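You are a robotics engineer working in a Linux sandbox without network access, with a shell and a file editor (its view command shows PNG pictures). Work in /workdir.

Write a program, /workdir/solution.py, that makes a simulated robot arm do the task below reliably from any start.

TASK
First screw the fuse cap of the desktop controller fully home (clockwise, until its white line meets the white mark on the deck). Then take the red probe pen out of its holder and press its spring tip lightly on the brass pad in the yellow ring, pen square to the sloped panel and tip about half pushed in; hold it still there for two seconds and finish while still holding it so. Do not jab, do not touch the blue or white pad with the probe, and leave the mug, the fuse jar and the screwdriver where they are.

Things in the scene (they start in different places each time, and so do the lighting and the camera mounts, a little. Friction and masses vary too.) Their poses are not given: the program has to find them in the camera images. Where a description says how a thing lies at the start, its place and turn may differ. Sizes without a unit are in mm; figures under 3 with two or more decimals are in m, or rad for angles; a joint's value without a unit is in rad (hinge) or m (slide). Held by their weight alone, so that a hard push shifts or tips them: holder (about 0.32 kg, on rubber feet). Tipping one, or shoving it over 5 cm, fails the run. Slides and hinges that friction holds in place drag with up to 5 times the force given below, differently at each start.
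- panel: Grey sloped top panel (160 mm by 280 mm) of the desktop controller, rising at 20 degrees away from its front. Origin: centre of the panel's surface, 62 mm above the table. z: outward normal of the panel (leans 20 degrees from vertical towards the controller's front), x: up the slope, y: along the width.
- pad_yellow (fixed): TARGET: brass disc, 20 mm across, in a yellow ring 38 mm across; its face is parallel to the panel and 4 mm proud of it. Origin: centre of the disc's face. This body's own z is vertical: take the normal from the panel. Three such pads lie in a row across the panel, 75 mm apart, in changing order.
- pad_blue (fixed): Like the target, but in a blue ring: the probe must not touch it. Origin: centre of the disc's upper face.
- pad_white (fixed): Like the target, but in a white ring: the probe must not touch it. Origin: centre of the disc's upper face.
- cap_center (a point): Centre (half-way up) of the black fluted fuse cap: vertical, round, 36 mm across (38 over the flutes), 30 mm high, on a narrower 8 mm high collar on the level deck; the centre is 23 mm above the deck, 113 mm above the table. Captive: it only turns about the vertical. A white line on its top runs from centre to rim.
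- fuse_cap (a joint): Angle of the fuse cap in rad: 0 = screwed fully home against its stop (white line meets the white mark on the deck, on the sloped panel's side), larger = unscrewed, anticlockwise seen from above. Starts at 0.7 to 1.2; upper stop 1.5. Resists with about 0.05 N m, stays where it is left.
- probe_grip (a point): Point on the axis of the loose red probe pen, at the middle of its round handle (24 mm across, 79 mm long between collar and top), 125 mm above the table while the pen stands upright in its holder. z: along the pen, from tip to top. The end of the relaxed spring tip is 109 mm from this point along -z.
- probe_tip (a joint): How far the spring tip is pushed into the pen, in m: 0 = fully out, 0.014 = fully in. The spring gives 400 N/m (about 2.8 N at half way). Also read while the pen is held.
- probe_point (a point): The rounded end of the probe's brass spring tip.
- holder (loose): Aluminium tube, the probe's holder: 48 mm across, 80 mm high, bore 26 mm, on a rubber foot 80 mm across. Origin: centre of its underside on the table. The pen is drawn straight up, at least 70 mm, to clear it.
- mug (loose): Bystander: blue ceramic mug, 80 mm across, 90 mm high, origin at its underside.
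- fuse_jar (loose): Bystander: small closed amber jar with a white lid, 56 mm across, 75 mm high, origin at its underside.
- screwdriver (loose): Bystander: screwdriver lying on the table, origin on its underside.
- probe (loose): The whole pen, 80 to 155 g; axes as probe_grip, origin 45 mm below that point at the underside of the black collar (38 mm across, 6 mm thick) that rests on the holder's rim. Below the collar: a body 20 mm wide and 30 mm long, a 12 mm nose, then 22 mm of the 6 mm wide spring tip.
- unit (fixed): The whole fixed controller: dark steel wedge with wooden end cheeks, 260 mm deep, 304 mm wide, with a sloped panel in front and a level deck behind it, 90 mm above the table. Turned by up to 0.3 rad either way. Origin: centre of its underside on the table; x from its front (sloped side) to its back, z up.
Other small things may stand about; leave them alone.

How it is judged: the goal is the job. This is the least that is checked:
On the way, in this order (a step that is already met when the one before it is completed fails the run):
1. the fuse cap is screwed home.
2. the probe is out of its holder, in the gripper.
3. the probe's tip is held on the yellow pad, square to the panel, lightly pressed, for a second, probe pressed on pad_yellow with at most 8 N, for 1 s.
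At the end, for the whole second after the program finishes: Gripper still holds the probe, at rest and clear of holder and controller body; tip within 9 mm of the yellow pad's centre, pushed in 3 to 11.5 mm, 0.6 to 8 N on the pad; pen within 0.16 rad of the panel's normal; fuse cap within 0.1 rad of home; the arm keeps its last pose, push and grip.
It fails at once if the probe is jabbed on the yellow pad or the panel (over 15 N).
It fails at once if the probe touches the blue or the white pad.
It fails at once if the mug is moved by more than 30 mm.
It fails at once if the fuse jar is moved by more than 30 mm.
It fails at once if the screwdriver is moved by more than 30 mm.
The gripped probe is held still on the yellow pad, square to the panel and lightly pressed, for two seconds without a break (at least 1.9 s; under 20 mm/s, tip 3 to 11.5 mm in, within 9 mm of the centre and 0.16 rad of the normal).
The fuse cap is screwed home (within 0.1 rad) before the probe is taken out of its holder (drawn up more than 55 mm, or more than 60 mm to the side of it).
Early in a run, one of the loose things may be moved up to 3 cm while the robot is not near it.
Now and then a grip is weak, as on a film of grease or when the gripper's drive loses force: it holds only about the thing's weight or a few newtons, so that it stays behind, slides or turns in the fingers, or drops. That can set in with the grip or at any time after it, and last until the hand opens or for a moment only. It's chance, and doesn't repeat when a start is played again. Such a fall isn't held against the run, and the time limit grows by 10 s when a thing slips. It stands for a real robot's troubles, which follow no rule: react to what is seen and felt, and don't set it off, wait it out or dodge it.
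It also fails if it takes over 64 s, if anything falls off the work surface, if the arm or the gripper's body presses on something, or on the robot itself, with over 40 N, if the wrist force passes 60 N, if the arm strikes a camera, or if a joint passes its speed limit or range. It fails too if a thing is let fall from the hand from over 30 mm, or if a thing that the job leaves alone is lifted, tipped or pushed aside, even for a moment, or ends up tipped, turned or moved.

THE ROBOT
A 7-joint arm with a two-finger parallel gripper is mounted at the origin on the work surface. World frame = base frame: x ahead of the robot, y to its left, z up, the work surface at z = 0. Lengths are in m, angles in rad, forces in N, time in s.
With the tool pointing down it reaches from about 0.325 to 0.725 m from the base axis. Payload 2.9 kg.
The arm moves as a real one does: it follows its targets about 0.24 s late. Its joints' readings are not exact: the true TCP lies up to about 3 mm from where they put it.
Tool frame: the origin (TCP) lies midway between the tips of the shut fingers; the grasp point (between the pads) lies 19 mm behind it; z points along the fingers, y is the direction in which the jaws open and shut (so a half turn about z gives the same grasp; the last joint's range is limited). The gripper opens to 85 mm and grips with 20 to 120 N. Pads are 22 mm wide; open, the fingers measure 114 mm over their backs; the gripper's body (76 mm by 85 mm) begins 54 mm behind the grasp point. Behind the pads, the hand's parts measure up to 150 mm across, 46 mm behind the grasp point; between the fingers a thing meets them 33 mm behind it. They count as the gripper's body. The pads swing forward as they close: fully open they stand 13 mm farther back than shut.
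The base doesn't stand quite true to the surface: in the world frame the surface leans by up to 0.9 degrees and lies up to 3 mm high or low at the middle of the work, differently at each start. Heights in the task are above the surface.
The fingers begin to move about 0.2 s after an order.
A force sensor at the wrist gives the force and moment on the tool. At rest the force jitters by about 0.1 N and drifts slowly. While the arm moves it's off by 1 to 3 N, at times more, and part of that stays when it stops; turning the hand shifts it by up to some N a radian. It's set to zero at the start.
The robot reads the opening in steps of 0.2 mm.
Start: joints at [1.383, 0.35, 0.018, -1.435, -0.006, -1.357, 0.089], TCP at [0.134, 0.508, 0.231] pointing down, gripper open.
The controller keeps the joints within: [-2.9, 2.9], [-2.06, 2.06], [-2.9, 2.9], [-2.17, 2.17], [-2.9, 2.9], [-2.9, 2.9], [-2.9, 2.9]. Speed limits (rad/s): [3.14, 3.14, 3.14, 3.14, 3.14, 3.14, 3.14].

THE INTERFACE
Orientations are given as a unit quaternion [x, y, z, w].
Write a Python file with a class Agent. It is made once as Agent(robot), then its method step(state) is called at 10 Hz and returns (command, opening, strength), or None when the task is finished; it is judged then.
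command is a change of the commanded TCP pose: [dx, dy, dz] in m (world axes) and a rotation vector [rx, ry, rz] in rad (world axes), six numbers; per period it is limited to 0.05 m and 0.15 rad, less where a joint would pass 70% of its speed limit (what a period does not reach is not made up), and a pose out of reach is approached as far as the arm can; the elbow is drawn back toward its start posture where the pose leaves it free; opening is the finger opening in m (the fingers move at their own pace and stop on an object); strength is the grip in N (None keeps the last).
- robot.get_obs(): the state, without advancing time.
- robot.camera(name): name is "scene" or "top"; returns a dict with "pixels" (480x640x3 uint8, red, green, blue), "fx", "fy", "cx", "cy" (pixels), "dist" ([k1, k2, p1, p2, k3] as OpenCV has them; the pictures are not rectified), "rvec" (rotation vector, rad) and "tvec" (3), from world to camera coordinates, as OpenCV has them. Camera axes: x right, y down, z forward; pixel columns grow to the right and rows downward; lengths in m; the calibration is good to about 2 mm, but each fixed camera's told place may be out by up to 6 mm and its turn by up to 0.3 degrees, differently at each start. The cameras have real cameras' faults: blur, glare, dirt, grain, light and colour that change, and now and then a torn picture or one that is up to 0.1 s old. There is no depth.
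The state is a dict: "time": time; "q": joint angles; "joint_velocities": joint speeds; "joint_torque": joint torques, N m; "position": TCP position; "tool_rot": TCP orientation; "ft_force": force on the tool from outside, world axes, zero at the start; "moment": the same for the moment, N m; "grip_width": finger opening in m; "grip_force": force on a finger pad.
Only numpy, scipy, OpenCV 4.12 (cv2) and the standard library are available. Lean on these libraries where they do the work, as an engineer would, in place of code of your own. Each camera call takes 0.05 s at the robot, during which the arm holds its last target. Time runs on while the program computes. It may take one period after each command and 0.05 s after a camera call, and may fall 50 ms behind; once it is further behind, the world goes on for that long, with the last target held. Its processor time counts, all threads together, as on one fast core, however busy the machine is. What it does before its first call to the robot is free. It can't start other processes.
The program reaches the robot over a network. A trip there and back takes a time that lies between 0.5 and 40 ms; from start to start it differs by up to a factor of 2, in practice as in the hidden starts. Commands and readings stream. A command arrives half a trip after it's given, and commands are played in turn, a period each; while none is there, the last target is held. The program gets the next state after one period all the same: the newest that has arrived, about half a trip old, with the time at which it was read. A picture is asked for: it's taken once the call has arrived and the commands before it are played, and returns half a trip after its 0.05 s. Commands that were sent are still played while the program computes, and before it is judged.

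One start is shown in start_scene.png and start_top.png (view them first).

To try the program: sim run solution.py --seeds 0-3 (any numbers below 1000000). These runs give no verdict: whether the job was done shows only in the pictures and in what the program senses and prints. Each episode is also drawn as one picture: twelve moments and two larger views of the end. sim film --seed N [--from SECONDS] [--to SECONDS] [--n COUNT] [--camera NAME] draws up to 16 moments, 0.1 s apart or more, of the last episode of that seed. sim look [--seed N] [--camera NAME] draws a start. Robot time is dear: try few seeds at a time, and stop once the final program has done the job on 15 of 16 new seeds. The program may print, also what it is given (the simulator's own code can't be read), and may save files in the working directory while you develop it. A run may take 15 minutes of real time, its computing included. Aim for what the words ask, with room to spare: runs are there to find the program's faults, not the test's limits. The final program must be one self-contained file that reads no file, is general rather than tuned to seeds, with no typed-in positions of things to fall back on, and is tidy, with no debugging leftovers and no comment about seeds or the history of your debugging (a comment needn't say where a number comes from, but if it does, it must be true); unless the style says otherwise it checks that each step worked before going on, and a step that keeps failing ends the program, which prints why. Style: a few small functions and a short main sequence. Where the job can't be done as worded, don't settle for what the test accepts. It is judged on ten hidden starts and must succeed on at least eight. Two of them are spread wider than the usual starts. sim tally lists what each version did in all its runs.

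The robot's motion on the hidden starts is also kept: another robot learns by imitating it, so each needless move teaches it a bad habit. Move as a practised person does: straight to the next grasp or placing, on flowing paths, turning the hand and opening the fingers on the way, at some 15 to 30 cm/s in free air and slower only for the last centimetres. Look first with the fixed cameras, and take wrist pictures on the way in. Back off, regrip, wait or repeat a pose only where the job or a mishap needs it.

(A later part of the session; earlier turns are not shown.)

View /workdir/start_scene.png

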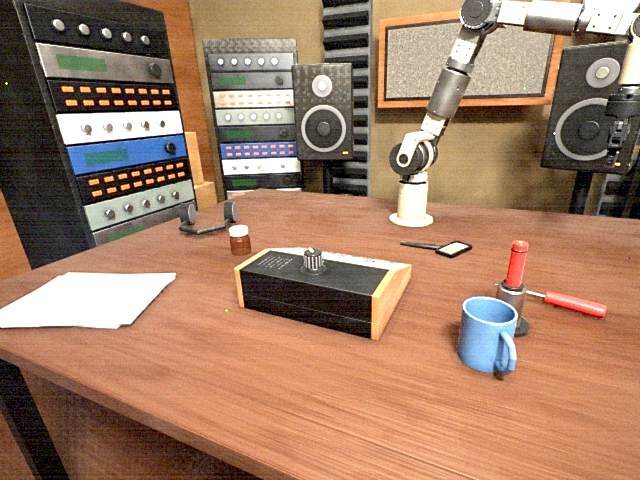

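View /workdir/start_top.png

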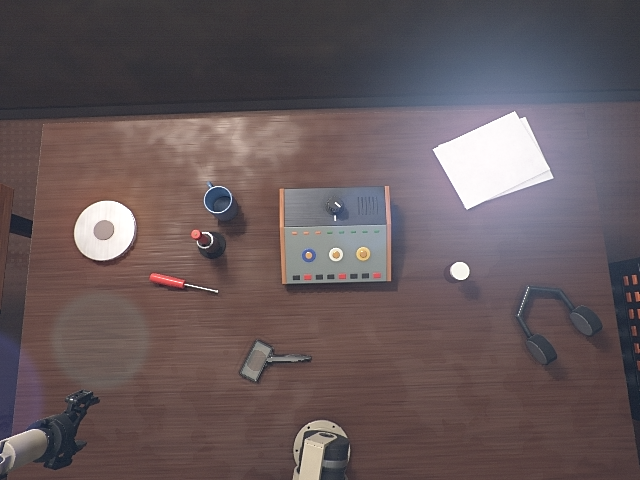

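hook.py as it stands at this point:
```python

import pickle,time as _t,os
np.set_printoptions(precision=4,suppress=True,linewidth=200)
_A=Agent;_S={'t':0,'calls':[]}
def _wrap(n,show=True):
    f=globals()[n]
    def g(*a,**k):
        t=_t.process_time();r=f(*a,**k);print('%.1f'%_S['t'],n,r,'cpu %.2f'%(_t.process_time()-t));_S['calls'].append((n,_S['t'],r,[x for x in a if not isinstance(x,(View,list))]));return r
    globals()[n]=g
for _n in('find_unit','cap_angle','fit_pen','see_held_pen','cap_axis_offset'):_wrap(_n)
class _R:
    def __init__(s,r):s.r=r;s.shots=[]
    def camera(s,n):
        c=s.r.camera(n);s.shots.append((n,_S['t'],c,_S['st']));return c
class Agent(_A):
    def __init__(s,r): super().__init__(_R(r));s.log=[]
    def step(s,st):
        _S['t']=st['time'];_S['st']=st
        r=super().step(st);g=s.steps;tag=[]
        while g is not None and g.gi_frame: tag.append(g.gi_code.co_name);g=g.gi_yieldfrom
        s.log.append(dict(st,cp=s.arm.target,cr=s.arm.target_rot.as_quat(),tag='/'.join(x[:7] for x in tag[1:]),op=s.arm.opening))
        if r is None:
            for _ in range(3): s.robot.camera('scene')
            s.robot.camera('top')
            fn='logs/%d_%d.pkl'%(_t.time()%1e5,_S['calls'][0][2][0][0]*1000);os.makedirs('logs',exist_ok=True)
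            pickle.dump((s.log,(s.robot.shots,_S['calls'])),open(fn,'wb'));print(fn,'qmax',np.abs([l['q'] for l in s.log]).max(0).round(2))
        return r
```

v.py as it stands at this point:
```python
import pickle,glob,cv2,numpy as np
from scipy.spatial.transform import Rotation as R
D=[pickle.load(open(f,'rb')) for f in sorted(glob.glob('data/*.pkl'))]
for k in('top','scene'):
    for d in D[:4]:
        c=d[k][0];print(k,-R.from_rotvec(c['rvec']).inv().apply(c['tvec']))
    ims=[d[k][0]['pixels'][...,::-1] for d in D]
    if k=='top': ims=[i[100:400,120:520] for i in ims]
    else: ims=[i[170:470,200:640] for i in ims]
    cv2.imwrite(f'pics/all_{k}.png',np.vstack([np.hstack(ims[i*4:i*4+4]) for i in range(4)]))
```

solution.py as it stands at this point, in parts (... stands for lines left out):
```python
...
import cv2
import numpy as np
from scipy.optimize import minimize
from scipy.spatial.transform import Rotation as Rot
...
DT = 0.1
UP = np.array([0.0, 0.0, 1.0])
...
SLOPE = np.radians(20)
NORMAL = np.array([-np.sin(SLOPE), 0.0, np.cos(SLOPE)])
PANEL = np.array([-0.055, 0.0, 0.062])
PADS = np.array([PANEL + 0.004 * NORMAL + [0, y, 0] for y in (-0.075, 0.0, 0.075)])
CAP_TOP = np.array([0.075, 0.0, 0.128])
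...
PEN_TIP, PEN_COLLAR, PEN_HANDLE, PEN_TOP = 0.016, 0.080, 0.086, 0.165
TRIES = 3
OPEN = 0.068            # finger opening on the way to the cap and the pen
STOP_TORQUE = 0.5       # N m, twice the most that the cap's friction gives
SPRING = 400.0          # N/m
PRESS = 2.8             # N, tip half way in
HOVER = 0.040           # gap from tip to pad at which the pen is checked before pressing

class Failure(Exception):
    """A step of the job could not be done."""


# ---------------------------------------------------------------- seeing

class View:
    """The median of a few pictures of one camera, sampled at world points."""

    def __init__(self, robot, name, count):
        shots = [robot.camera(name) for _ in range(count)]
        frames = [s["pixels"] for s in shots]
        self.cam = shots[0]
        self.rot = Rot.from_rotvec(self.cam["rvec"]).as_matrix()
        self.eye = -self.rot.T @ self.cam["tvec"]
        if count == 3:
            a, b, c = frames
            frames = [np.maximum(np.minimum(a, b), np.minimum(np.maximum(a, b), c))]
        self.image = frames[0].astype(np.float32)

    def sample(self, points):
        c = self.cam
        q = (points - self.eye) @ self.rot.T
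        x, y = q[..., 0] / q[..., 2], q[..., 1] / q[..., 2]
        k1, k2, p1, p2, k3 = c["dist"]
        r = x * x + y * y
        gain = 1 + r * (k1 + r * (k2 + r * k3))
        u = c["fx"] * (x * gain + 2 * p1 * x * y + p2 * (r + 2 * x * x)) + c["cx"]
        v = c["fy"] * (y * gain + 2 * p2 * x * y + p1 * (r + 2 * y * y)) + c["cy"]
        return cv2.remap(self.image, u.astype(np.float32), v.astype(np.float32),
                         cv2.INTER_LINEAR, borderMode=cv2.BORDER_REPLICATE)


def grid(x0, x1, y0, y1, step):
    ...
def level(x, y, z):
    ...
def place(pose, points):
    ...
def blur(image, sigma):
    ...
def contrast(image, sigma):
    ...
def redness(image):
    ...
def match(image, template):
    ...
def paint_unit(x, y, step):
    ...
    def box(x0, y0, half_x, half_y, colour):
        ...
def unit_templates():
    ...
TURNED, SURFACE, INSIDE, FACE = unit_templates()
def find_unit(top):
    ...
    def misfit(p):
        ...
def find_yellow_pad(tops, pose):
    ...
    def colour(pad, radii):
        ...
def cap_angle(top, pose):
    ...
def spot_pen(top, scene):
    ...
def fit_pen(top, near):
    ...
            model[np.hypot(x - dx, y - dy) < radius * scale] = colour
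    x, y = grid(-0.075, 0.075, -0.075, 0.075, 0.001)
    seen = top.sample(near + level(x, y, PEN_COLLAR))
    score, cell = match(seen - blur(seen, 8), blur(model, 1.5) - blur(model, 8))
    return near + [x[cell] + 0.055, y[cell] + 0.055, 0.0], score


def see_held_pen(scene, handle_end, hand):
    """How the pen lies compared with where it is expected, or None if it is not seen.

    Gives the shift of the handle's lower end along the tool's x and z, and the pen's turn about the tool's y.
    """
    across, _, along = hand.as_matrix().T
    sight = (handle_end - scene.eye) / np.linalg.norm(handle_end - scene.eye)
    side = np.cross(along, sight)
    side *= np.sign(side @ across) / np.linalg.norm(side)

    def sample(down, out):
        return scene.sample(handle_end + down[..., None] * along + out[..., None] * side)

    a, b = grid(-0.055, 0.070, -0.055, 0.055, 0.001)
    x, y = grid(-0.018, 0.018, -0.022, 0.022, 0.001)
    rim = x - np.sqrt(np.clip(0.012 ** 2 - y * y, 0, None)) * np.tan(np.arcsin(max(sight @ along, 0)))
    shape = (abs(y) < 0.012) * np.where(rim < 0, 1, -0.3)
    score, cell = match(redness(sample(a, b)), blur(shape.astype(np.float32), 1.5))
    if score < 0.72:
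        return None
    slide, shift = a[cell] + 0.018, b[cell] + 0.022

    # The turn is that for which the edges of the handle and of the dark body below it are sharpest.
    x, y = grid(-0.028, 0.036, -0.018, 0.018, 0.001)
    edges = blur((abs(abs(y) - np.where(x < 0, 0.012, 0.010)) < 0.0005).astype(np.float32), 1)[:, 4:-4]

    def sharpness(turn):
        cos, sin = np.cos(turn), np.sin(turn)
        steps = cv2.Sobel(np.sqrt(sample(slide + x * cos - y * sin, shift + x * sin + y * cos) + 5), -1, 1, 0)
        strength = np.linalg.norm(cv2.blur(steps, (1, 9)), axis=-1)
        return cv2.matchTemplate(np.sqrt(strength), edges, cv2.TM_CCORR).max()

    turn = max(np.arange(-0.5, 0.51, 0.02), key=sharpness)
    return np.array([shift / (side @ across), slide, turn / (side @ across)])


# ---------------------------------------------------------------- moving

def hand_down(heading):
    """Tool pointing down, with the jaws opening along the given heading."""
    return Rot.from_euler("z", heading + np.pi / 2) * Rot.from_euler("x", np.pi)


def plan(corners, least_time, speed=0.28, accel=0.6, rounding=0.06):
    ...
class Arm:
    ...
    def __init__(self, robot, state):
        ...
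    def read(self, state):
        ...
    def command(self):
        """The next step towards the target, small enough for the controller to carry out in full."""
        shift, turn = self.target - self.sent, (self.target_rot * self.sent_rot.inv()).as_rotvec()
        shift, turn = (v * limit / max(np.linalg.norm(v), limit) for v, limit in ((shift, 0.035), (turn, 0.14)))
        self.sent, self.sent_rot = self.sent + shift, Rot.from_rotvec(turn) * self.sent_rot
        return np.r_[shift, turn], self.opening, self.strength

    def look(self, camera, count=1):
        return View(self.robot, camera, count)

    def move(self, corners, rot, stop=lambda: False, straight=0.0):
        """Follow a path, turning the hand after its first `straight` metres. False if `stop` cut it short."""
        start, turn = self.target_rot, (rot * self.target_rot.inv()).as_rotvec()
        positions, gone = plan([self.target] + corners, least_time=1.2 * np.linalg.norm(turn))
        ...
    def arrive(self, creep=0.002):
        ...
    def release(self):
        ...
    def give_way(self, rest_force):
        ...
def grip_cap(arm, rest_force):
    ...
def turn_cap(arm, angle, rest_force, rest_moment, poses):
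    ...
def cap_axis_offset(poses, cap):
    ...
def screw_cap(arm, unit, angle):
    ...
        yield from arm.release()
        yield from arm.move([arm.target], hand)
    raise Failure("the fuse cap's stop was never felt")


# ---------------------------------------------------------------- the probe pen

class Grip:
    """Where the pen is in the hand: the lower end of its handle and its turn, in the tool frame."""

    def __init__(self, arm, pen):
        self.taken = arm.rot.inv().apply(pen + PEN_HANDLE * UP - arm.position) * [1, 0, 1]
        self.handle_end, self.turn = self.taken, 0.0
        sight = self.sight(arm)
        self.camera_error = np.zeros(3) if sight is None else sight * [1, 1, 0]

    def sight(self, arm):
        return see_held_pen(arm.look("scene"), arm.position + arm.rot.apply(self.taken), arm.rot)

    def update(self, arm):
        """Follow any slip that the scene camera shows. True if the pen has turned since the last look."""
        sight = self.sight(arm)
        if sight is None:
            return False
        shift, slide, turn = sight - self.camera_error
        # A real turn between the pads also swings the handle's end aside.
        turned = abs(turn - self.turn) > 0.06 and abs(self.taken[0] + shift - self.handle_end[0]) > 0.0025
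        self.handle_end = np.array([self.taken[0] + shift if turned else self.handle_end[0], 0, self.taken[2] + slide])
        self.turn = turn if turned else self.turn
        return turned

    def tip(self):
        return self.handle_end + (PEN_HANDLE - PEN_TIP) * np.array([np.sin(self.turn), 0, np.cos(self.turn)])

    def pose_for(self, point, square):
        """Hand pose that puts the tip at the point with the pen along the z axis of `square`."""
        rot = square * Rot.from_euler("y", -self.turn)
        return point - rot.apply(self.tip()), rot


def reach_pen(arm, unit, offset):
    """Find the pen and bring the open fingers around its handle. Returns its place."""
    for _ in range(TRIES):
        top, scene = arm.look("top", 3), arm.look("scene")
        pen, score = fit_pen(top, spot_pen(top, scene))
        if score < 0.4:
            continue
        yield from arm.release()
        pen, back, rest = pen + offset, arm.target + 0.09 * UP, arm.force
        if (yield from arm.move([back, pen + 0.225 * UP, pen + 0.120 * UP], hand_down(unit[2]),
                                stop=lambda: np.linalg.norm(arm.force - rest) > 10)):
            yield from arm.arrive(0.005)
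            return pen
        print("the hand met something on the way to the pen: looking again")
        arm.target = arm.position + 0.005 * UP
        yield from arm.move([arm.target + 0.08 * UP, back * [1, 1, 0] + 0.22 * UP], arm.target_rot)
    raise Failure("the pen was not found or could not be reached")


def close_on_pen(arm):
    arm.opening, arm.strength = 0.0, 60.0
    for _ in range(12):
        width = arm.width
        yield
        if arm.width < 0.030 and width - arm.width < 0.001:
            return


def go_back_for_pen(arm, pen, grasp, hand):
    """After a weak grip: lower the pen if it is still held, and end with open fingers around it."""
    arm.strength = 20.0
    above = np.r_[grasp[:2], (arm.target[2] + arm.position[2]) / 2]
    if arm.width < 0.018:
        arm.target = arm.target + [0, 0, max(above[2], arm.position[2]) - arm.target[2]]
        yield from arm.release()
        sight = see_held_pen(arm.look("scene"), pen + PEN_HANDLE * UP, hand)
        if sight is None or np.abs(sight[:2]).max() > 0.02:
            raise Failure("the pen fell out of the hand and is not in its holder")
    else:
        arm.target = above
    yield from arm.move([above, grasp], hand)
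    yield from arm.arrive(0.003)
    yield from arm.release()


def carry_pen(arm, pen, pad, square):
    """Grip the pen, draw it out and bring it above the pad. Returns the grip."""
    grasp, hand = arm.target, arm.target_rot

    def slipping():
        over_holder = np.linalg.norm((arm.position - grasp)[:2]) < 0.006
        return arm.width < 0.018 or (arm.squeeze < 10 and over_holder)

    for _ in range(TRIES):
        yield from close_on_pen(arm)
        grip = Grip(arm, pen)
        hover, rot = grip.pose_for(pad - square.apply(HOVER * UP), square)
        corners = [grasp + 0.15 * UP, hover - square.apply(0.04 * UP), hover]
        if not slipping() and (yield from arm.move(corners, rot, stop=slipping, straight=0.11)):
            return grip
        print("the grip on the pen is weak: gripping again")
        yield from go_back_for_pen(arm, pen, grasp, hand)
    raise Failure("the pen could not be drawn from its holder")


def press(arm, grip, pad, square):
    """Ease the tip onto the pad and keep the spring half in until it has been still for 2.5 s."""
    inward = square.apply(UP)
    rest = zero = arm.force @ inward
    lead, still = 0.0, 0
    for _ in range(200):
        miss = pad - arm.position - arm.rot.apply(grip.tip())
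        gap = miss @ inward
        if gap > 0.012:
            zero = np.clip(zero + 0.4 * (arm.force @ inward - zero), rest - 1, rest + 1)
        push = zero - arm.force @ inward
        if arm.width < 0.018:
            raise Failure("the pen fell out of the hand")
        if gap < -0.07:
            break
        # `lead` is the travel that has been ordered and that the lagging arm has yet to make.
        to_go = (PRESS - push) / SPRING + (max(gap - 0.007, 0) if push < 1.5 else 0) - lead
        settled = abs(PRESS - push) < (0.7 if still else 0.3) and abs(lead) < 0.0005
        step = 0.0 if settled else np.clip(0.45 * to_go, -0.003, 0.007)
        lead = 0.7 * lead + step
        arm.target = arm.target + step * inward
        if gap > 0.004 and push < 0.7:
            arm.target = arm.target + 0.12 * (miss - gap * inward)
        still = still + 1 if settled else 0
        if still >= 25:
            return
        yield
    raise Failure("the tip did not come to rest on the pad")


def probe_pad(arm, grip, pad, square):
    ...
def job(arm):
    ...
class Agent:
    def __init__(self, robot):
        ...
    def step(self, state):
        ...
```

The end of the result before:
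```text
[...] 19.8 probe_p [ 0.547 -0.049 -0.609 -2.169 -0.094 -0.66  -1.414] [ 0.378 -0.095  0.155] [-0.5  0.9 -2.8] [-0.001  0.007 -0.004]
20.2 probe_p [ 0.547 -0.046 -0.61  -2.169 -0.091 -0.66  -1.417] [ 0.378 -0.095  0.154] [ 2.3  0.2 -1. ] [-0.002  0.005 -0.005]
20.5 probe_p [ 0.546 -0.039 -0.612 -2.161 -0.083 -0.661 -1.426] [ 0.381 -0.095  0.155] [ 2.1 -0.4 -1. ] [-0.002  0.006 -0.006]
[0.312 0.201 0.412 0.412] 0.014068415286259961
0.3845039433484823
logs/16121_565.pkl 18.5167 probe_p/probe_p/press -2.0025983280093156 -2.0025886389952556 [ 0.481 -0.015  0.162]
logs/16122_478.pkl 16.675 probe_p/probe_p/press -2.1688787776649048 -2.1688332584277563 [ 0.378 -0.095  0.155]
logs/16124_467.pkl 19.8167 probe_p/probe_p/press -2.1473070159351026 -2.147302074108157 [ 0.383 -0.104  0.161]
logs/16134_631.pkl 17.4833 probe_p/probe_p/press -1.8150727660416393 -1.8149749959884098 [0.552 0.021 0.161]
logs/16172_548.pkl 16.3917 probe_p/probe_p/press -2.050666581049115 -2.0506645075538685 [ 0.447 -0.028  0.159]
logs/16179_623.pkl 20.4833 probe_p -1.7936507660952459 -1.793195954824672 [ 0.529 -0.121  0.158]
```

```bash
cd /workdir; cat > reach.py <<'E'

np.set_printoptions(precision=3,suppress=True,linewidth=200)
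_r=Arm.read
def read(s,st): _r(s,st);s.q=st['q']
Arm.read=read
def job(arm):
    sq=Rot.from_euler("y",-SLOPE)*hand_down(0.)
    yield from arm.move([np.array([.42,.2,.25]),np.array([.43,0,.25]),np.array([.42,0,.158])],sq)
    for x in np.arange(.42,.30,-.01):
        yield from arm.move([np.array([x,0,.158])],sq)
        for _ in range(5): yield
        print('%.2f'%x,arm.q,((arm.target-arm.position)*1e3).round(1),(arm.target_rot*arm.rot.inv()).as_rotvec(),arm.force.round(1))
E
cat solution.py reach.py > dev2.py; sim run dev2.py --seeds 5
```

```text
seed 5: ran (14.9 s)
  peaks (forces smoothed over 0.04 s; joint_speed as a share of its limit): {'wrist_N': 2.2, 'joint_speed': 0.33}
  printed:
    0.42 [ 0.636  0.025 -0.483 -2.097 -0.06  -0.671 -1.383] [-2.1 -0.7 -3.4] [-0.003  0.007 -0.008] [-0.4 -0.1 -0.3]
    0.41 [ 0.654 -0.004 -0.49  -2.123 -0.088 -0.67  -1.35 ] [-2.6  1.1 -3.2] [-0.004  0.008 -0.003] [-0.4 -0.2 -0.1]
    0.40 [ 0.69  -0.033 -0.507 -2.148 -0.12  -0.675 -1.313] [-2.2  1.2 -3.1] [-0.003  0.006 -0.003] [-0.2 -0.1 -0.3]
    0.39 [ 0.806 -0.058 -0.595 -2.166 -0.16  -0.68  -1.26 ] [-2.1  1.4 -3.1] [-0.003  0.006 -0.002] [-0.4 -0.1 -0.4]
    0.38 [ 1.201 -0.089 -0.902 -2.17  -0.257 -0.699 -1.116] [-3.4  0.6 -3.6] [-0.004  0.006 -0.004] [-0.6 -0.3 -0.3]
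    0.37 [ 1.211 -0.109 -0.902 -2.171 -0.279 -0.72  -1.098] [-10.3   2.3  -5.6] [-0.002 -0.001 -0.005] [-0.5 -0.2 -0.2]
    0.36 [ 1.186 -0.127 -0.874 -2.171 -0.287 -0.741 -1.094] [-17.1   2.7  -8. ] [-0.003 -0.007 -0.006] [-0.6 -0.2 -0.2]
    0.35 [ 1.163 -0.145 -0.847 -2.171 -0.294 -0.762 -1.091] [-23.6   3.1 -10.7] [-0.004 -0.013 -0.006] [-0.3 -0.1 -0.1]
    0.34 [ 1.142 -0.164 -0.821 -2.171 -0.301 -0.784 -1.087] [-30.    3.5 -13.5] [-0.006 -0.019 -0.007] [-0.5 -0.2 -0. ]
    0.33 [ 1.122 -0.182 -0.797 -2.171 -0.307 -0.806 -1.083] [-36.1   3.9 -16.5] [-0.007 -0.025 -0.007] [-0.8 -0.3 -0.2]
    0.32 [ 1.104 -0.201 -0.773 -2.171 -0.312 -0.829 -1.079] [-42.1   4.4 -19.7] [-0.008 -0.031 -0.008] [-0.5 -0.2 -0.3]
    0.31 [ 1.087 -0.225 -0.75  -2.171 -0.317 -0.853 -1.075] [-48.1   4.7 -23.8] [-0.014 -0.035 -0.008] [-0.5 -0.  -0.4]
seed 5 drawn, picture: /workdir/pics/film_28_5.png
1 run
```

```bash
cd /workdir; cat > reach.py <<'E'

np.set_printoptions(precision=3,suppress=True,linewidth=200)
_r=Arm.read
def read(s,st): _r(s,st);s.q=st['q']
Arm.read=read
def job(arm):
    sq=hand_down(0.)
    yield from arm.move([np.array([.68,0,.215])],sq)
    for x in [.70,.72,.74,.76,.78,.80,.7,.6]:
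        yield from arm.move([np.array([x,0,.215])],sq)
        for _ in range(6): yield
        print('%.2f'%x,arm.q,((arm.target-arm.position)*1e3).round(1),(arm.target_rot*arm.rot.inv()).as_rotvec(),arm.force.round(1))
E
cat solution.py reach.py > dev2.py; sim run dev2.py --seeds 7
python3 - <<'E'
import pickle,glob,cv2,numpy as np
o=[];o2=[]
for f in sorted(glob.glob('logs/*')):
    L,(shots,calls)=pickle.load(open(f,'rb'));T=[c['pixels'][100:400,140:460,::-1] for n,t,c,_ in shots if n=='top'];o.append(T[4]);o2.append(T[6])
cv2.imwrite('pics/z.png',np.vstack([np.hstack(o),np.hstack(o2)]))
E
```

View /workdir/pics/z.png

```text
seed 7: ran (14.4 s)
  peaks (forces smoothed over 0.04 s; joint_speed as a share of its limit): {'wrist_N': 1.38, 'joint_speed': 0.57}
  printed:
    0.70 [ 0.03   0.815  0.083 -0.716 -0.057 -1.605 -1.49 ] [-1.5  1.  -3. ] [-0.004  0.007 -0.003] [-0.2 -0.1 -0. ]
    0.72 [ 0.012  0.883  0.152 -0.587 -0.115 -1.67  -1.477] [-1.3  1.  -3.2] [-0.004  0.006 -0.003] [-0.4  0.1  0. ]
    0.74 [ 0.01   0.977  0.223 -0.402 -0.185 -1.764 -1.476] [-1.3  0.6 -3.2] [-0.004  0.007 -0.004] [-0.1 -0.   0.3]
    0.76 [-0.076  1.057  0.867 -0.261 -0.778 -1.908 -1.439] [1.2 4.1 2.4] [-0.002 -0.001 -0.003] [0.1 0.3 0.1]
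    0.78 [-0.174  1.123  1.625 -0.302 -1.482 -2.005 -1.423] [12.8 -0.5  2.6] [ 0.001  0.008 -0.012] [-0.2  0.  -0.1]
    0.80 [-0.176  1.14   1.682 -0.298 -1.544 -1.995 -1.431] [27.  -0.2  9.3] [-0.001  0.018 -0.011] [-0.2  0.1  0.1]
    0.70 [-0.573  0.776  1.242 -1.195 -0.73  -1.613 -1.071] [27.4  0.8 15.1] [-0.001  0.01  -0.007] [ 0.1  0.1 -0. ]
    0.60 [-0.417  0.407  0.7   -1.487 -0.269 -1.332 -1.279] [28.8 -0.1 12. ] [ 0.     0.012 -0.012] [-0.2  0.1  0. ]
seed 7 drawn, picture: /workdir/pics/film_29_7.png
1 run
```

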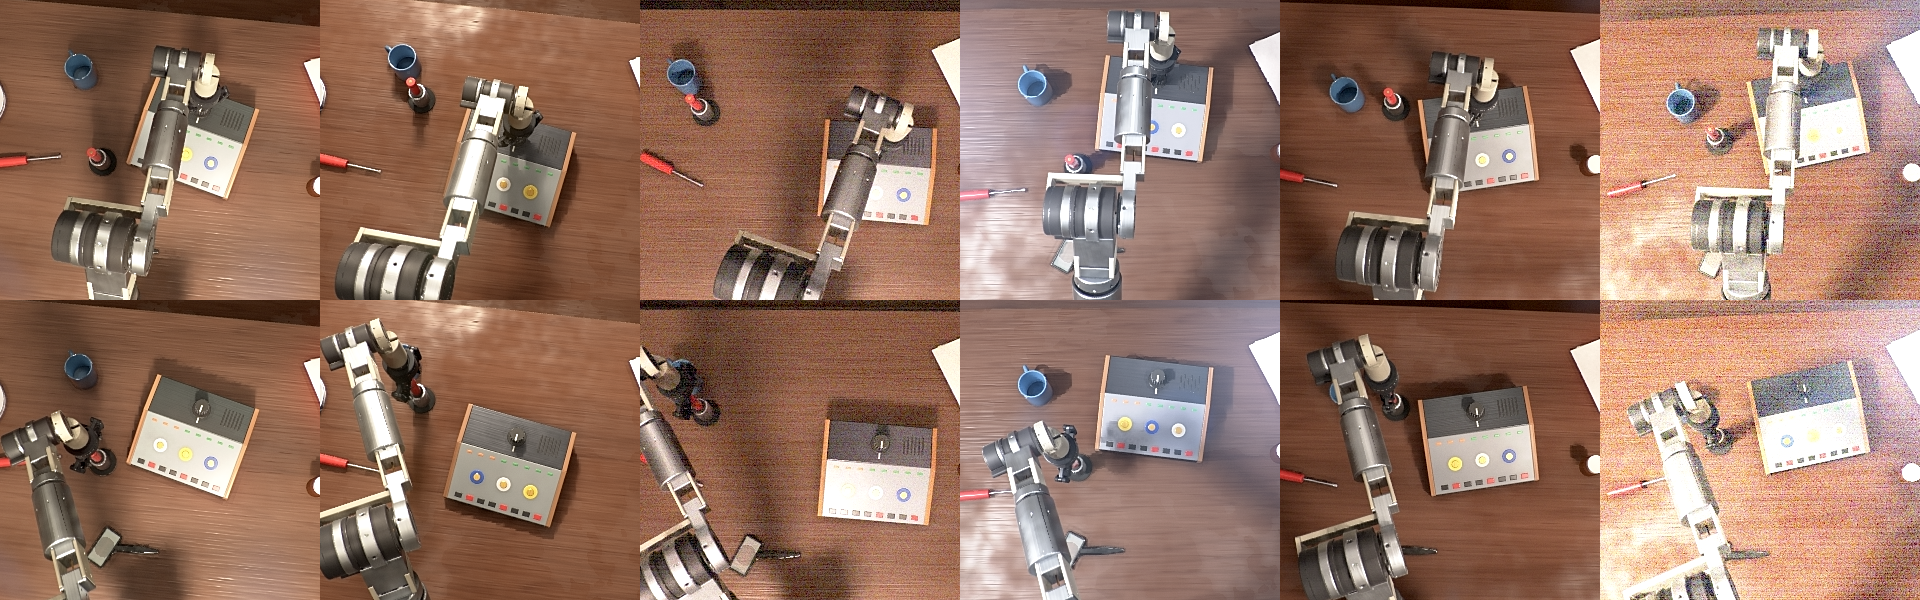

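```bash
cd /workdir; python3 - <<'E'
s=open('solution.py').read()
def rep(a,b):
    global s
    assert s.count(a)==1,a
    s=s.replace(a,b)
def between(a,b,t):
    global s
    i=s.index(a);j=s.index(b,i);s=s[:i]+t+s[j:]

rep('''TRIES = 3
''','''# The arm: its wrist lies WRIST behind the TCP and can be no farther than REACH from the shoulder.
SHOULDER, WRIST, REACH = np.array([0.0, 0.0, 0.20]), 0.312, 0.81
FINGER_PADS = np.array([0.0, 0.0, -0.019])      # grasp point in the tool frame

TRIES = 3
''')
between("class View:","    def sample",'''class View:
    """A picture of one camera, sampled at world points. A `steady` one is the median of three."""

    def __init__(self, robot, name, steady):
        self.cam = robot.camera(name)
        self.rot = Rot.from_rotvec(self.cam["rvec"]).as_matrix()
        self.eye = -self.rot.T @ self.cam["tvec"]
        image = self.cam["pixels"]
        if steady:
            a, b = robot.camera(name)["pixels"], robot.camera(name)["pixels"]
            image = np.clip(image, np.minimum(a, b), np.maximum(a, b))
        self.image = image.astype(np.float32)

''')
rep('''    def look(self, camera, count=1):
        return View(self.robot, camera, count)''','''    def look(self, camera, steady=False):
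        return View(self.robot, camera, steady)''')
between("def see_held_pen","# ---------------------------------------------------------------- moving",'''class PenSight:
    """The pen as the scene camera sees it, near an expected handle end and axis (tip-ward).

    `slide` (along the axis), `shift` and `turn()` (both towards `side`) say how it differs.
    """

    def __init__(self, scene, handle_end, axis):
        ray = (handle_end - scene.eye) / np.linalg.norm(handle_end - scene.eye)
        self.scene, self.origin, self.axis = scene, handle_end, axis
        self.side = np.cross(axis, ray) / np.linalg.norm(np.cross(axis, ray))
        a, b = grid(-0.055, 0.070, -0.060, 0.060, 0.001)
        x, y = grid(-0.018, 0.018, -0.022, 0.022, 0.001)
        rim = np.sqrt(np.clip(0.012 ** 2 - y * y, 0, None)) * np.tan(np.arcsin(max(ray @ axis, 0)))
        shape = (abs(y) < 0.012) * np.where(x < rim, 1, -0.3)
        score, cell = match(redness(self.sample(a, b)), blur(shape.astype(np.float32), 1.5))
        self.found, self.slide, self.shift = score > 0.7, a[cell] + 0.018, b[cell] + 0.022

    def sample(self, down, out):
        return self.scene.sample(self.origin + down[..., None] * self.axis + out[..., None] * self.side)

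    def turn(self):
        """The turn at which the edges of the handle and of the dark body below it are sharpest."""
        x, y = grid(-0.028, 0.036, -0.018, 0.018, 0.001)
        edges = blur((abs(abs(y) - np.where(x < 0, 0.012, 0.010)) < 0.0005).astype(np.float32), 1)[:, 4:-4]

        def sharpness(turn):
            cos, sin = np.cos(turn), np.sin(turn)
            image = self.sample(self.slide + x * cos - y * sin, self.shift + x * sin + y * cos)
            steps = cv2.blur(cv2.Sobel(np.sqrt(image + 5), -1, 1, 0), (1, 9))
            return cv2.matchTemplate(np.sqrt(np.linalg.norm(steps, axis=-1)), edges, cv2.TM_CCORR).max()

        return max(np.arange(-0.5, 0.51, 0.02), key=sharpness)


def see_standing_pen(scene, near):
    """Place of the pen in its holder by the scene camera alone, or None."""
    sight = PenSight(scene, near + PEN_HANDLE * UP, -UP)
    ray = sight.origin + sight.slide * sight.axis + sight.shift * sight.side - scene.eye
    return (scene.eye + ray * (PEN_HANDLE - scene.eye[2]) / ray[2]) * [1, 1, 0] if sight.found else None


class StandingPen:
    """The pen in its holder: placed by the top camera, then watched by the scene camera, which the arm does not block."""

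    def __init__(self, top, scene):
        self.place, self.score = fit_pen(top, spot_pen(top, scene))
        self.seen = see_standing_pen(scene, self.place)

    def refresh(self, arm):
        """Follow the pen if it has been moved. False if it is gone."""
        seen = see_standing_pen(arm.look("scene", steady=True), self.place)
        moved = None if seen is None or self.seen is None else seen - self.seen
        if moved is not None and np.linalg.norm(moved) < 0.005:
            return True
        top = arm.look("top", steady=True)
        guess = spot_pen(top, arm.look("scene")) if moved is None else self.place + moved
        fitted, score = fit_pen(top, guess)
        self.place, self.seen = fitted if score > 0.55 else guess, seen
        return score > 0.55 or moved is not None


''')
rep('''        shift, turn = self.target - self.sent, (''','''        wrist = self.target - self.target_rot.apply(WRIST * UP) - SHOULDER
        within_reach = self.target - wrist * max(1 - REACH / np.linalg.norm(wrist), 0)
        shift, turn = within_reach - self.sent, (''')
between("class Grip:","def close_on_pen",'''class Grip:
    """Where the pen is in the hand: the lower end of its handle and its turn about y, in the tool frame."""

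    def __init__(self, arm, pen, slant):
        self.handle_end = arm.rot.inv().apply(pen + PEN_HANDLE * UP - arm.position) * [1, 0, 1]
        self.turn, self.camera_error = slant, np.zeros(3)
        sight = self.sight(arm)
        if sight.found:
            self.camera_error = sight.slide * sight.axis + sight.shift * sight.side

    def axis(self):
        return np.array([np.sin(self.turn), 0, np.cos(self.turn)])

    def tip(self):
        return self.handle_end + (PEN_HANDLE - PEN_TIP) * self.axis()

    def sight(self, arm, steady=False):
        expected = arm.position + arm.rot.apply(self.handle_end) + self.camera_error
        return PenSight(arm.look("scene", steady), expected, arm.rot.apply(self.axis()))

    def update(self, arm):
        """Follow any slip that the scene camera shows. True if the pen has turned between the pads."""
        sight = self.sight(arm)
        if not sight.found or max(abs(sight.slide), abs(sight.shift)) > 0.004:
            sight = self.sight(arm, steady=True)
        if not sight.found:
            return False
        self.handle_end = self.handle_end + sight.slide * self.axis()
        # A turn swings the handle's end aside, and shows only if the pads' plane faces the camera.
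        across = np.cross(UP[[0, 2, 1]], self.axis())
        facing = sight.side @ arm.rot.apply(across)
        turn = sight.turn() / facing if abs(facing) > 0.5 and abs(sight.shift) > 0.0025 else 0.0
        if abs(turn) < 0.06:
            return False
        self.handle_end, self.turn = self.handle_end + across * sight.shift / facing, self.turn + turn
        return True

    def pose_for(self, point, square):
        """Hand pose that puts the tip at the point with the pen along the z axis of `square`."""
        rot = square * Rot.from_euler("y", -self.turn)
        return point - rot.apply(self.tip()), rot


def choose_grip(unit, pad, pen):
    """The pen's orientation in the holder and on the pad, and the slant at which to grip it.

    Normally the jaws open along the slope, so that the tilted pen rests on a finger. For a pad near the
    base the elbow cannot fold far enough for that: there the pen is gripped at a slant, which keeps the
    hand more upright on the pad. Only if the pen stands too far out for that slant does the pen lean.
    """
    wrist = pad + (WRIST + 0.104) * place([0, 0, unit[2]], NORMAL)
    lack = 0.288 - np.linalg.norm(wrist[:2])
    heading = slant = lean = 0.0
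    if lack > 0:
        heading = -np.pi / 2
        slant = max(min(lack + 0.01, 0.725 - np.linalg.norm(pen)), 0) / (WRIST - 0.019)
        lean = np.clip((lack - 0.005 - slant * (WRIST - 0.019)) / (WRIST + 0.104), 0, 0.08)
    return hand_down(unit[2] + heading), Rot.from_euler("yz", [lean - SLOPE, unit[2]]) * hand_down(heading), slant


def reach_pen(arm, pen, offset, hand):
    """Bring the open fingers around the pen's handle."""
    for _ in range(TRIES):
        if not pen.refresh(arm):
            continue
        yield from arm.release()
        grasp = pen.place + offset + 0.139 * UP - hand.apply(FINGER_PADS)
        rise, rest = arm.target * [1, 1, 0] + 0.20 * UP, arm.force
        if (yield from arm.move([rise, grasp + 0.10 * UP, grasp], hand, stop=lambda: np.linalg.norm(arm.force - rest) > 10)):
            yield from arm.arrive(0.005)
            return
        print("the hand met something on the way to the pen: looking again")
        arm.target = arm.position + 0.005 * UP
        yield from arm.move([arm.target + 0.08 * UP], arm.target_rot)
    raise Failure("the pen was not found or could not be reached")


''')
between("def go_back_for_pen","def press(",'''def go_back_for_pen(arm, pen, grasp, hand):
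    """After a weak grip: lower the pen if it is still held, and end with open fingers around it."""
    arm.strength = 20.0
    above = np.r_[grasp[:2], (arm.target[2] + arm.position[2]) / 2]
    if arm.width < 0.018:
        arm.target = np.r_[arm.target[:2], max(above[2], arm.position[2])]
        yield from arm.release()
        seen = see_standing_pen(arm.look("scene", steady=True), pen)
        if seen is None or np.linalg.norm(seen - pen) > 0.05:
            raise Failure("the pen fell out of the hand and is not in its holder")
    else:
        arm.target = above
    yield from arm.move([above, grasp], hand)
    yield from arm.arrive(0.003)
    yield from arm.release()


def carry_pen(arm, pen, slant, pad, square):
    """Grip the pen, draw it out and bring it above the pad. Returns the grip."""
    grasp, hand = arm.target, arm.target_rot

    def slipping():
        over_holder = np.linalg.norm((arm.position - grasp)[:2]) < 0.006
        return arm.width < 0.018 or (arm.squeeze < 10 and over_holder)

    for _ in range(TRIES):
        yield from close_on_pen(arm)
        grip = Grip(arm, pen, slant)
        hover, rot = grip.pose_for(pad - square.apply(HOVER * UP), square)
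        corners = [grasp + 0.15 * UP, hover - square.apply(0.04 * UP), hover]
        if not slipping() and (yield from arm.move(corners, rot, stop=slipping, straight=0.11)):
            return grip
        print("the grip on the pen is weak: gripping again")
        yield from go_back_for_pen(arm, pen, grasp, hand)
    raise Failure("the pen could not be drawn from its holder")


''')
between("def job(arm)","class Agent",'''def survey(arm):
    """Find the controller and the pen before the arm moves into the picture."""
    for _ in range(TRIES):
        top, scene = arm.look("top", steady=True), arm.look("scene", steady=True)
        unit, score = find_unit(top)
        pen = StandingPen(top, scene)
        if score > 0.35 and pen.score > 0.4:
            return top, unit, pen
    raise Failure("the controller or the pen was not found")


def job(arm):
    first, unit, pen = survey(arm)
    angle = np.clip(cap_angle(first, unit)[0], 0.7, 1.2)
    upright, square, slant = choose_grip(unit, find_yellow_pad([first], unit), pen.place)

    for _ in range(TRIES):
        offset = yield from screw_cap(arm, unit, angle)
        yield from reach_pen(arm, pen, offset, upright * Rot.from_euler("y", -slant))
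        second = arm.look("top")
        angle, clarity = cap_angle(second, unit)
        if angle < 0.25 or clarity < 0.6:
            break
        print("the cap's line is short of its mark: turning it again")
        yield from arm.move([arm.target + 0.10 * UP], arm.target_rot)
    else:
        raise Failure("the fuse cap does not go home")

    pad = find_yellow_pad([first, second], unit) + offset
    grip = yield from carry_pen(arm, pen.place + offset, slant, pad, square)
    yield from probe_pad(arm, grip, pad, square)


''')
rep("np.cross(UP[[0, 2, 1]], self.axis())","np.cross([0, 1, 0], self.axis())")
open('solution.py','w').write(s)
h=open('hook.py').read()
h=h.replace("'see_held_pen',","'see_standing_pen','find_yellow_pad',")
h=h.replace("class _R:",'''_pi=PenSight.__init__
def _init(s,scene,p,ax):
    _pi(s,scene,p,ax);print('%.1f sight'%_S['t'],s.found,'%.3f %.3f'%(s.slide,s.shift));_S['calls'].append(('sight',_S['t'],None,[p,ax]))
PenSight.__init__=_init
_cg=choose_grip
def choose_grip(*a):
    r=_cg(*a);print('slant',r[2],'tilt',np.arccos(-r[1].apply(UP)[2]));return r
class _R:''')
h=h.replace("for _n in('find_unit'","for _n in('find_unit'").replace("print(fn,'qmax'","print(fn,'F',st['ft_force'],'qmax'")
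open('hook.py','w').write(h)
E
cat > t4.py <<'E'
from solution import *
import pickle,glob
np.set_printoptions(precision=3,suppress=True,linewidth=200)
class Rb:
    def __init__(s,d):s.d={k:list(d[k]) for k in('top','scene')}
    def camera(s,n):return s.d[n].pop(0)
for f in sorted(glob.glob('data/*.pkl')):
    r=Rb(pickle.load(open(f,'rb')));T=View(r,'top',True);S=View(r,'scene',True);p=StandingPen(T,S);u,_=find_unit(T)
    pad=find_yellow_pad([T],u);S1=View(r,'scene',False)
    print(p.place,p.seen-p.place,[(see_standing_pen(S1,p.place+d)-p.seen)[:2] for d in([0,0,0],[.03,0,0],[0,-.03,0])],(Rot.from_euler('z',-u[2]).apply(pad-[*u[:2],0]))[1].round(3),choose_grip(u,pad,p.place)[2])
E
python3 t4.py; cat solution.py hook.py edge.py > dev.py; rm logs/*; sim run dev.py --seeds 7,10,11,12 | grep -v drawn
```

```text
[0.53  0.191 0.   ] [-0.031 -0.005  0.   ] [array([-0.004,  0.001]), array([-0.004,  0.001]), array([-0.003,  0.001])] 0.075 0.0
[0.563 0.169 0.   ] [-0.006  0.001  0.   ] [array([0., 0.]), array([-0.001, -0.   ]), array([0.001, 0.   ])] 0.075 0.0
[0.617 0.196 0.   ] [0.005 0.004 0.   ] [array([0., 0.]), array([-0.002, -0.   ]), array([ 0., -0.])] -0.075 0.0
[0.436 0.349 0.   ] [ 0.011 -0.012  0.   ] [array([0., 0.]), array([-0.001,  0.   ]), array([-0.,  0.])] 0.0 0.0
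[0.475 0.152 0.   ] [-0.004 -0.003  0.   ] [array([0., 0.]), array([-0.001,  0.   ]), array([-0.002, -0.   ])] 0.075 0.0
[0.641 0.306 0.   ] [-0.001  0.003  0.   ] [array([ 0.002, -0.   ]), array([-0.001, -0.001]), array([0.001, 0.   ])] 0.075 0.0
[0.651 0.242 0.   ] [-0.01   0.003  0.   ] [array([0., 0.]), array([-0.001, -0.   ]), array([-0.,  0.])] -0.075 0.05710735074850788
[0.477 0.212 0.   ] [-0.016 -0.001  0.   ] [array([0., 0.]), array([-0.002,  0.   ]), array([-0.001, -0.   ])] 0.0 0.0
[0.65  0.154 0.   ] [0.009 0.004 0.   ] [array([0., 0.]), array([-0.001,  0.001]), array([-0.,  0.])] 0.075 0.0
[0.576 0.158 0.   ] [-0.004 -0.001  0.   ] [array([0., 0.]), array([-0.001, -0.   ]), array([0.001, 0.   ])] -0.0 0.0
[0.553 0.195 0.   ] [-0.006  0.004  0.   ] [array([0., 0.]), array([-0.002,  0.   ]), array([0., 0.])] 0.075 0.0
[0.614 0.325 0.   ] [ 0.013 -0.003  0.   ] [array([0., 0.]), array([-0.001, -0.   ]), array([0.001, 0.   ])] -0.075 0.0
[0.418 0.278 0.   ] [ 0.015 -0.003  0.   ] [array([0., 0.]), array([-0.001,  0.   ]), array([ 0., -0.])] 0.0 0.0
[0.435 0.242 0.   ] [-0.01  -0.003  0.   ] [array([0., 0.]), array([-0.001,  0.   ]), array([-0.001, -0.   ])] 0.0 0.0
[0.536 0.185 0.   ] [ 0.01  -0.002  0.   ] [array([-0.002, -0.   ]), array([-0.002, -0.   ]), array([-0.001, -0.   ])] 0.075 0.0
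[0.465 0.252 0.   ] [ 0.004 -0.004  0.   ] [array([0., 0.]), array([ 0., -0.]), array([ 0.001, -0.   ])] 0.075 0.0
seed 7: ran (23.85 s, 0.12 s of it while the program computed)
  peaks (forces smoothed over 0.04 s; joint_speed as a share of its limit): {'wrist_N': 14.55, 'joint_speed': 0.37}
  printed:
    0.0 find_unit (array([ 0.4784, -0.0366, -0.1635]), np.float64(0.6985265612602234)) cpu 0.23
    0.0 fit_pen (array([0.651, 0.242, 0.   ]), 0.7090125679969788) cpu 0.03
    0.0 sight True -0.006 0.002
    0.0 see_standing_pen [0.6409 0.2446 0.    ] cpu 0.01
    0.0 cap_angle (np.float64(0.9399999999999993), 0.8459782600402832) cpu 0.06
    0.0 find_yellow_pad [ 0.4105 -0.1015  0.0658] cpu 0.00
    slant 0.05710735074850788 tilt 0.34906585039886545
    7.2 cap_axis_offset [0.0006 0.0027 0.    ] cpu 0.00
    7.2 sight True -0.006 0.002
    7.2 see_standing_pen [0.6409 0.2446 0.    ] cpu 0.00
    10.0 cap_angle (np.float64(0.01999999999999985), 0.8070635199546814) cpu 0.05
    10.0 find_yellow_pad [ 0.4105 -0.1015  0.0658] cpu 0.00
    10.7 sight True -0.006 0.000
    14.0 sight True -0.001 0.003
    19.8 sight True -0.001 0.003
    miss [-0.1128 -0.0776 -9.7923]
    0.0:-0.1 0.0:0.4 0.1:0.6 0.2:0.2 0.4:0.1 0.5:0.4 1.0:0.2 1.8:0.4 3.2:1.0 5.5:0.2 7.1:-0.5 8.4:0.0 9.5:0.3 10.8:-0.0 13.5:-2.2 15.1:-2.8 15.1:-2.9 15.2:-2.9 15.4:-2.3 15.6:-2.9 16.1:-2.2 17.2:-2.8 18.0:-2.2 18.5:-2.7
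    logs/16535_478.pkl F [-0.5524 -0.3095  0.3487] qmax [1.38 0.88 0.39 2.15 0.12 1.71 1.85]
seed 10: ran (22.74 s)
  peaks (forces smoothed over 0.04 s; joint_speed as a share of its limit): {'wrist_N': 16.61, 'joint_speed': 0.3}
  printed:
    0.0 find_unit (array([ 0.5681, -0.11  , -0.216 ]), np.float64(0.6878700256347656)) cpu 0.20
    0.0 fit_pen (array([0.553, 0.195, 0.   ]), 0.804387092590332) cpu 0.02
    0.0 sight True -0.003 0.004
    0.0 see_standing_pen [0.5468 0.1986 0.    ] cpu 0.00
    0.0 cap_angle (np.float64(0.7399999999999995), 0.8544932007789612) cpu 0.04
    0.0 find_yellow_pad [ 0.5291 -0.0246  0.0658] cpu 0.00
    slant 0.0 tilt 0.3490658503988651
    7.3 cap_axis_offset [0.0008 0.0032 0.    ] cpu 0.00
    7.3 sight True -0.003 0.004
    7.3 see_standing_pen [0.5468 0.1986 0.    ] cpu 0.00
    10.2 cap_angle (np.float64(0.01999999999999985), 0.9352790713310242) cpu 0.04
    10.2 find_yellow_pad [ 0.5291 -0.0246  0.0658] cpu 0.00
    10.9 sight True -0.003 0.000
    13.4 sight True 0.000 0.002
    18.7 sight True -0.001 0.002
    miss [ 0.2965  0.1232 -6.2372]
    -0.0:0.3 -0.1:0.0 0.5:0.5 1.5:0.2 2.5:0.3 3.5:1.0 4.6:0.8 5.5:0.3 6.5:-0.2 7.4:1.2 8.3:0.1 9.2:0.1 10.1:-0.3 11.0:0.7 11.9:-0.2 13.1:0.0 14.9:-2.8 15.2:-2.6 15.5:-2.8 15.9:-2.8 16.5:-2.6 17.7:-2.0 18.5:-2.0 18.9:-2.1
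    logs/16534_568.pkl F [-0.6868 -0.2413  0.5442] qmax [1.39 0.76 0.27 1.97 0.14 1.43 1.86]
seed 11: ran (24.24 s, 0.1 s of it while the program computed)
  peaks (forces smoothed over 0.04 s; joint_speed as a share of its limit): {'wrist_N': 16.1, 'joint_speed': 0.32}
  printed:
    0.0 find_unit (array([ 0.5314, -0.0542, -0.2802]), np.float64(0.6302037239074707)) cpu 0.21
    0.0 fit_pen (array([0.614, 0.325, 0.   ]), 0.7866457104682922) cpu 0.02
    0.0 sight True 0.008 -0.001
    0.0 see_standing_pen [0.6272 0.3223 0.    ] cpu 0.00
    0.0 cap_angle (np.float64(1.0199999999999994), 0.7191877961158752) cpu 0.04
    0.0 find_yellow_pad [ 0.4565 -0.1107  0.0658] cpu 0.00
    slant 0.0 tilt 0.3490658503988658
    7.6 cap_axis_offset [0.0062 0.0023 0.    ] cpu 0.00
    7.6 sight True 0.008 -0.001
    7.6 see_standing_pen [0.6272 0.3223 0.    ] cpu 0.00
    10.8 cap_angle (np.float64(-0.10000000000000009), 0.47195348143577576) cpu 0.05
    10.8 find_yellow_pad [ 0.4565 -0.1107  0.0658] cpu 0.00
    11.5 sight True 0.004 -0.004
    14.9 sight True -0.001 0.000
    20.2 sight True 0.000 0.000
    miss [ 0.096  -0.1119 -4.1454]
    -0.0:-0.1 -0.1:0.1 -0.4:-0.2 -0.7:0.2 -0.1:0.5 1.8:0.9 3.3:1.1 4.6:1.0 5.7:1.0 6.7:0.3 7.7:1.2 8.6:0.8 10.2:-0.9 11.6:-1.7 11.9:-1.7 12.2:-1.7 12.6:-1.8 13.3:-1.6 14.5:-2.0 15.6:-2.0 16.6:-2.5 17.6:-2.5 18.4:-2.4 18.8:-2.4
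    logs/16535_531.pkl F [-0.9146  0.1937  0.4823] qmax [1.38 0.83 0.29 2.09 0.16 1.62 1.75]
seed 12: ran (23.22 s, 0.09 s of it while the program computed)
  peaks (forces smoothed over 0.04 s; joint_speed as a share of its limit): {'wrist_N': 25.5, 'joint_speed': 0.31}
  printed:
    0.0 find_unit (array([ 0.611 , -0.0102, -0.1941]), np.float64(0.7581803798675537)) cpu 0.18
    0.0 fit_pen (array([0.418, 0.278, 0.   ]), 0.8135650157928467) cpu 0.02
    0.0 sight True 0.007 -0.002
    0.0 see_standing_pen [0.4332 0.2753 0.    ] cpu 0.00
    0.0 cap_angle (np.float64(1.1399999999999992), 0.8933491706848145) cpu 0.04
    0.0 find_yellow_pad [0.5556 0.0007 0.0658] cpu 0.00
    slant 0.0 tilt 0.34906585039886545
    7.6 cap_axis_offset [-0.0017  0.0004  0.    ] cpu 0.00
    7.6 sight True 0.007 -0.002
    7.6 see_standing_pen [0.4332 0.2753 0.    ] cpu 0.00
    10.9 cap_angle (np.float64(-0.02000000000000013), 0.8943302631378174) cpu 0.04
    10.9 find_yellow_pad [0.5556 0.0007 0.0658] cpu 0.00
    11.6 sight True 0.009 -0.002
    14.3 sight True -0.003 0.000
    19.2 sight True 0.000 -0.001
    miss [-0.6473  0.345  -0.1831]
    -0.0:-0.2 0.0:-0.1 0.0:-0.0 0.0:-0.1 0.7:-1.0 2.8:-0.6 4.6:-0.2 5.6:0.4 6.4:0.0 7.2:-0.1 8.0:-0.2 8.9:0.1 9.8:-0.9 10.8:-0.4 12.6:-2.3 13.4:-2.2 13.6:-2.8 14.0:-2.3 14.6:-2.5 15.7:-2.2 16.7:-1.9 17.7:-2.6 18.4:-2.8 18.8:-2.2
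    logs/16531_610.pkl F [-1.008   0.0418  1.0883] qmax [1.38 0.82 0.18 1.89 0.12 1.47 1.7 ]
4 run
```

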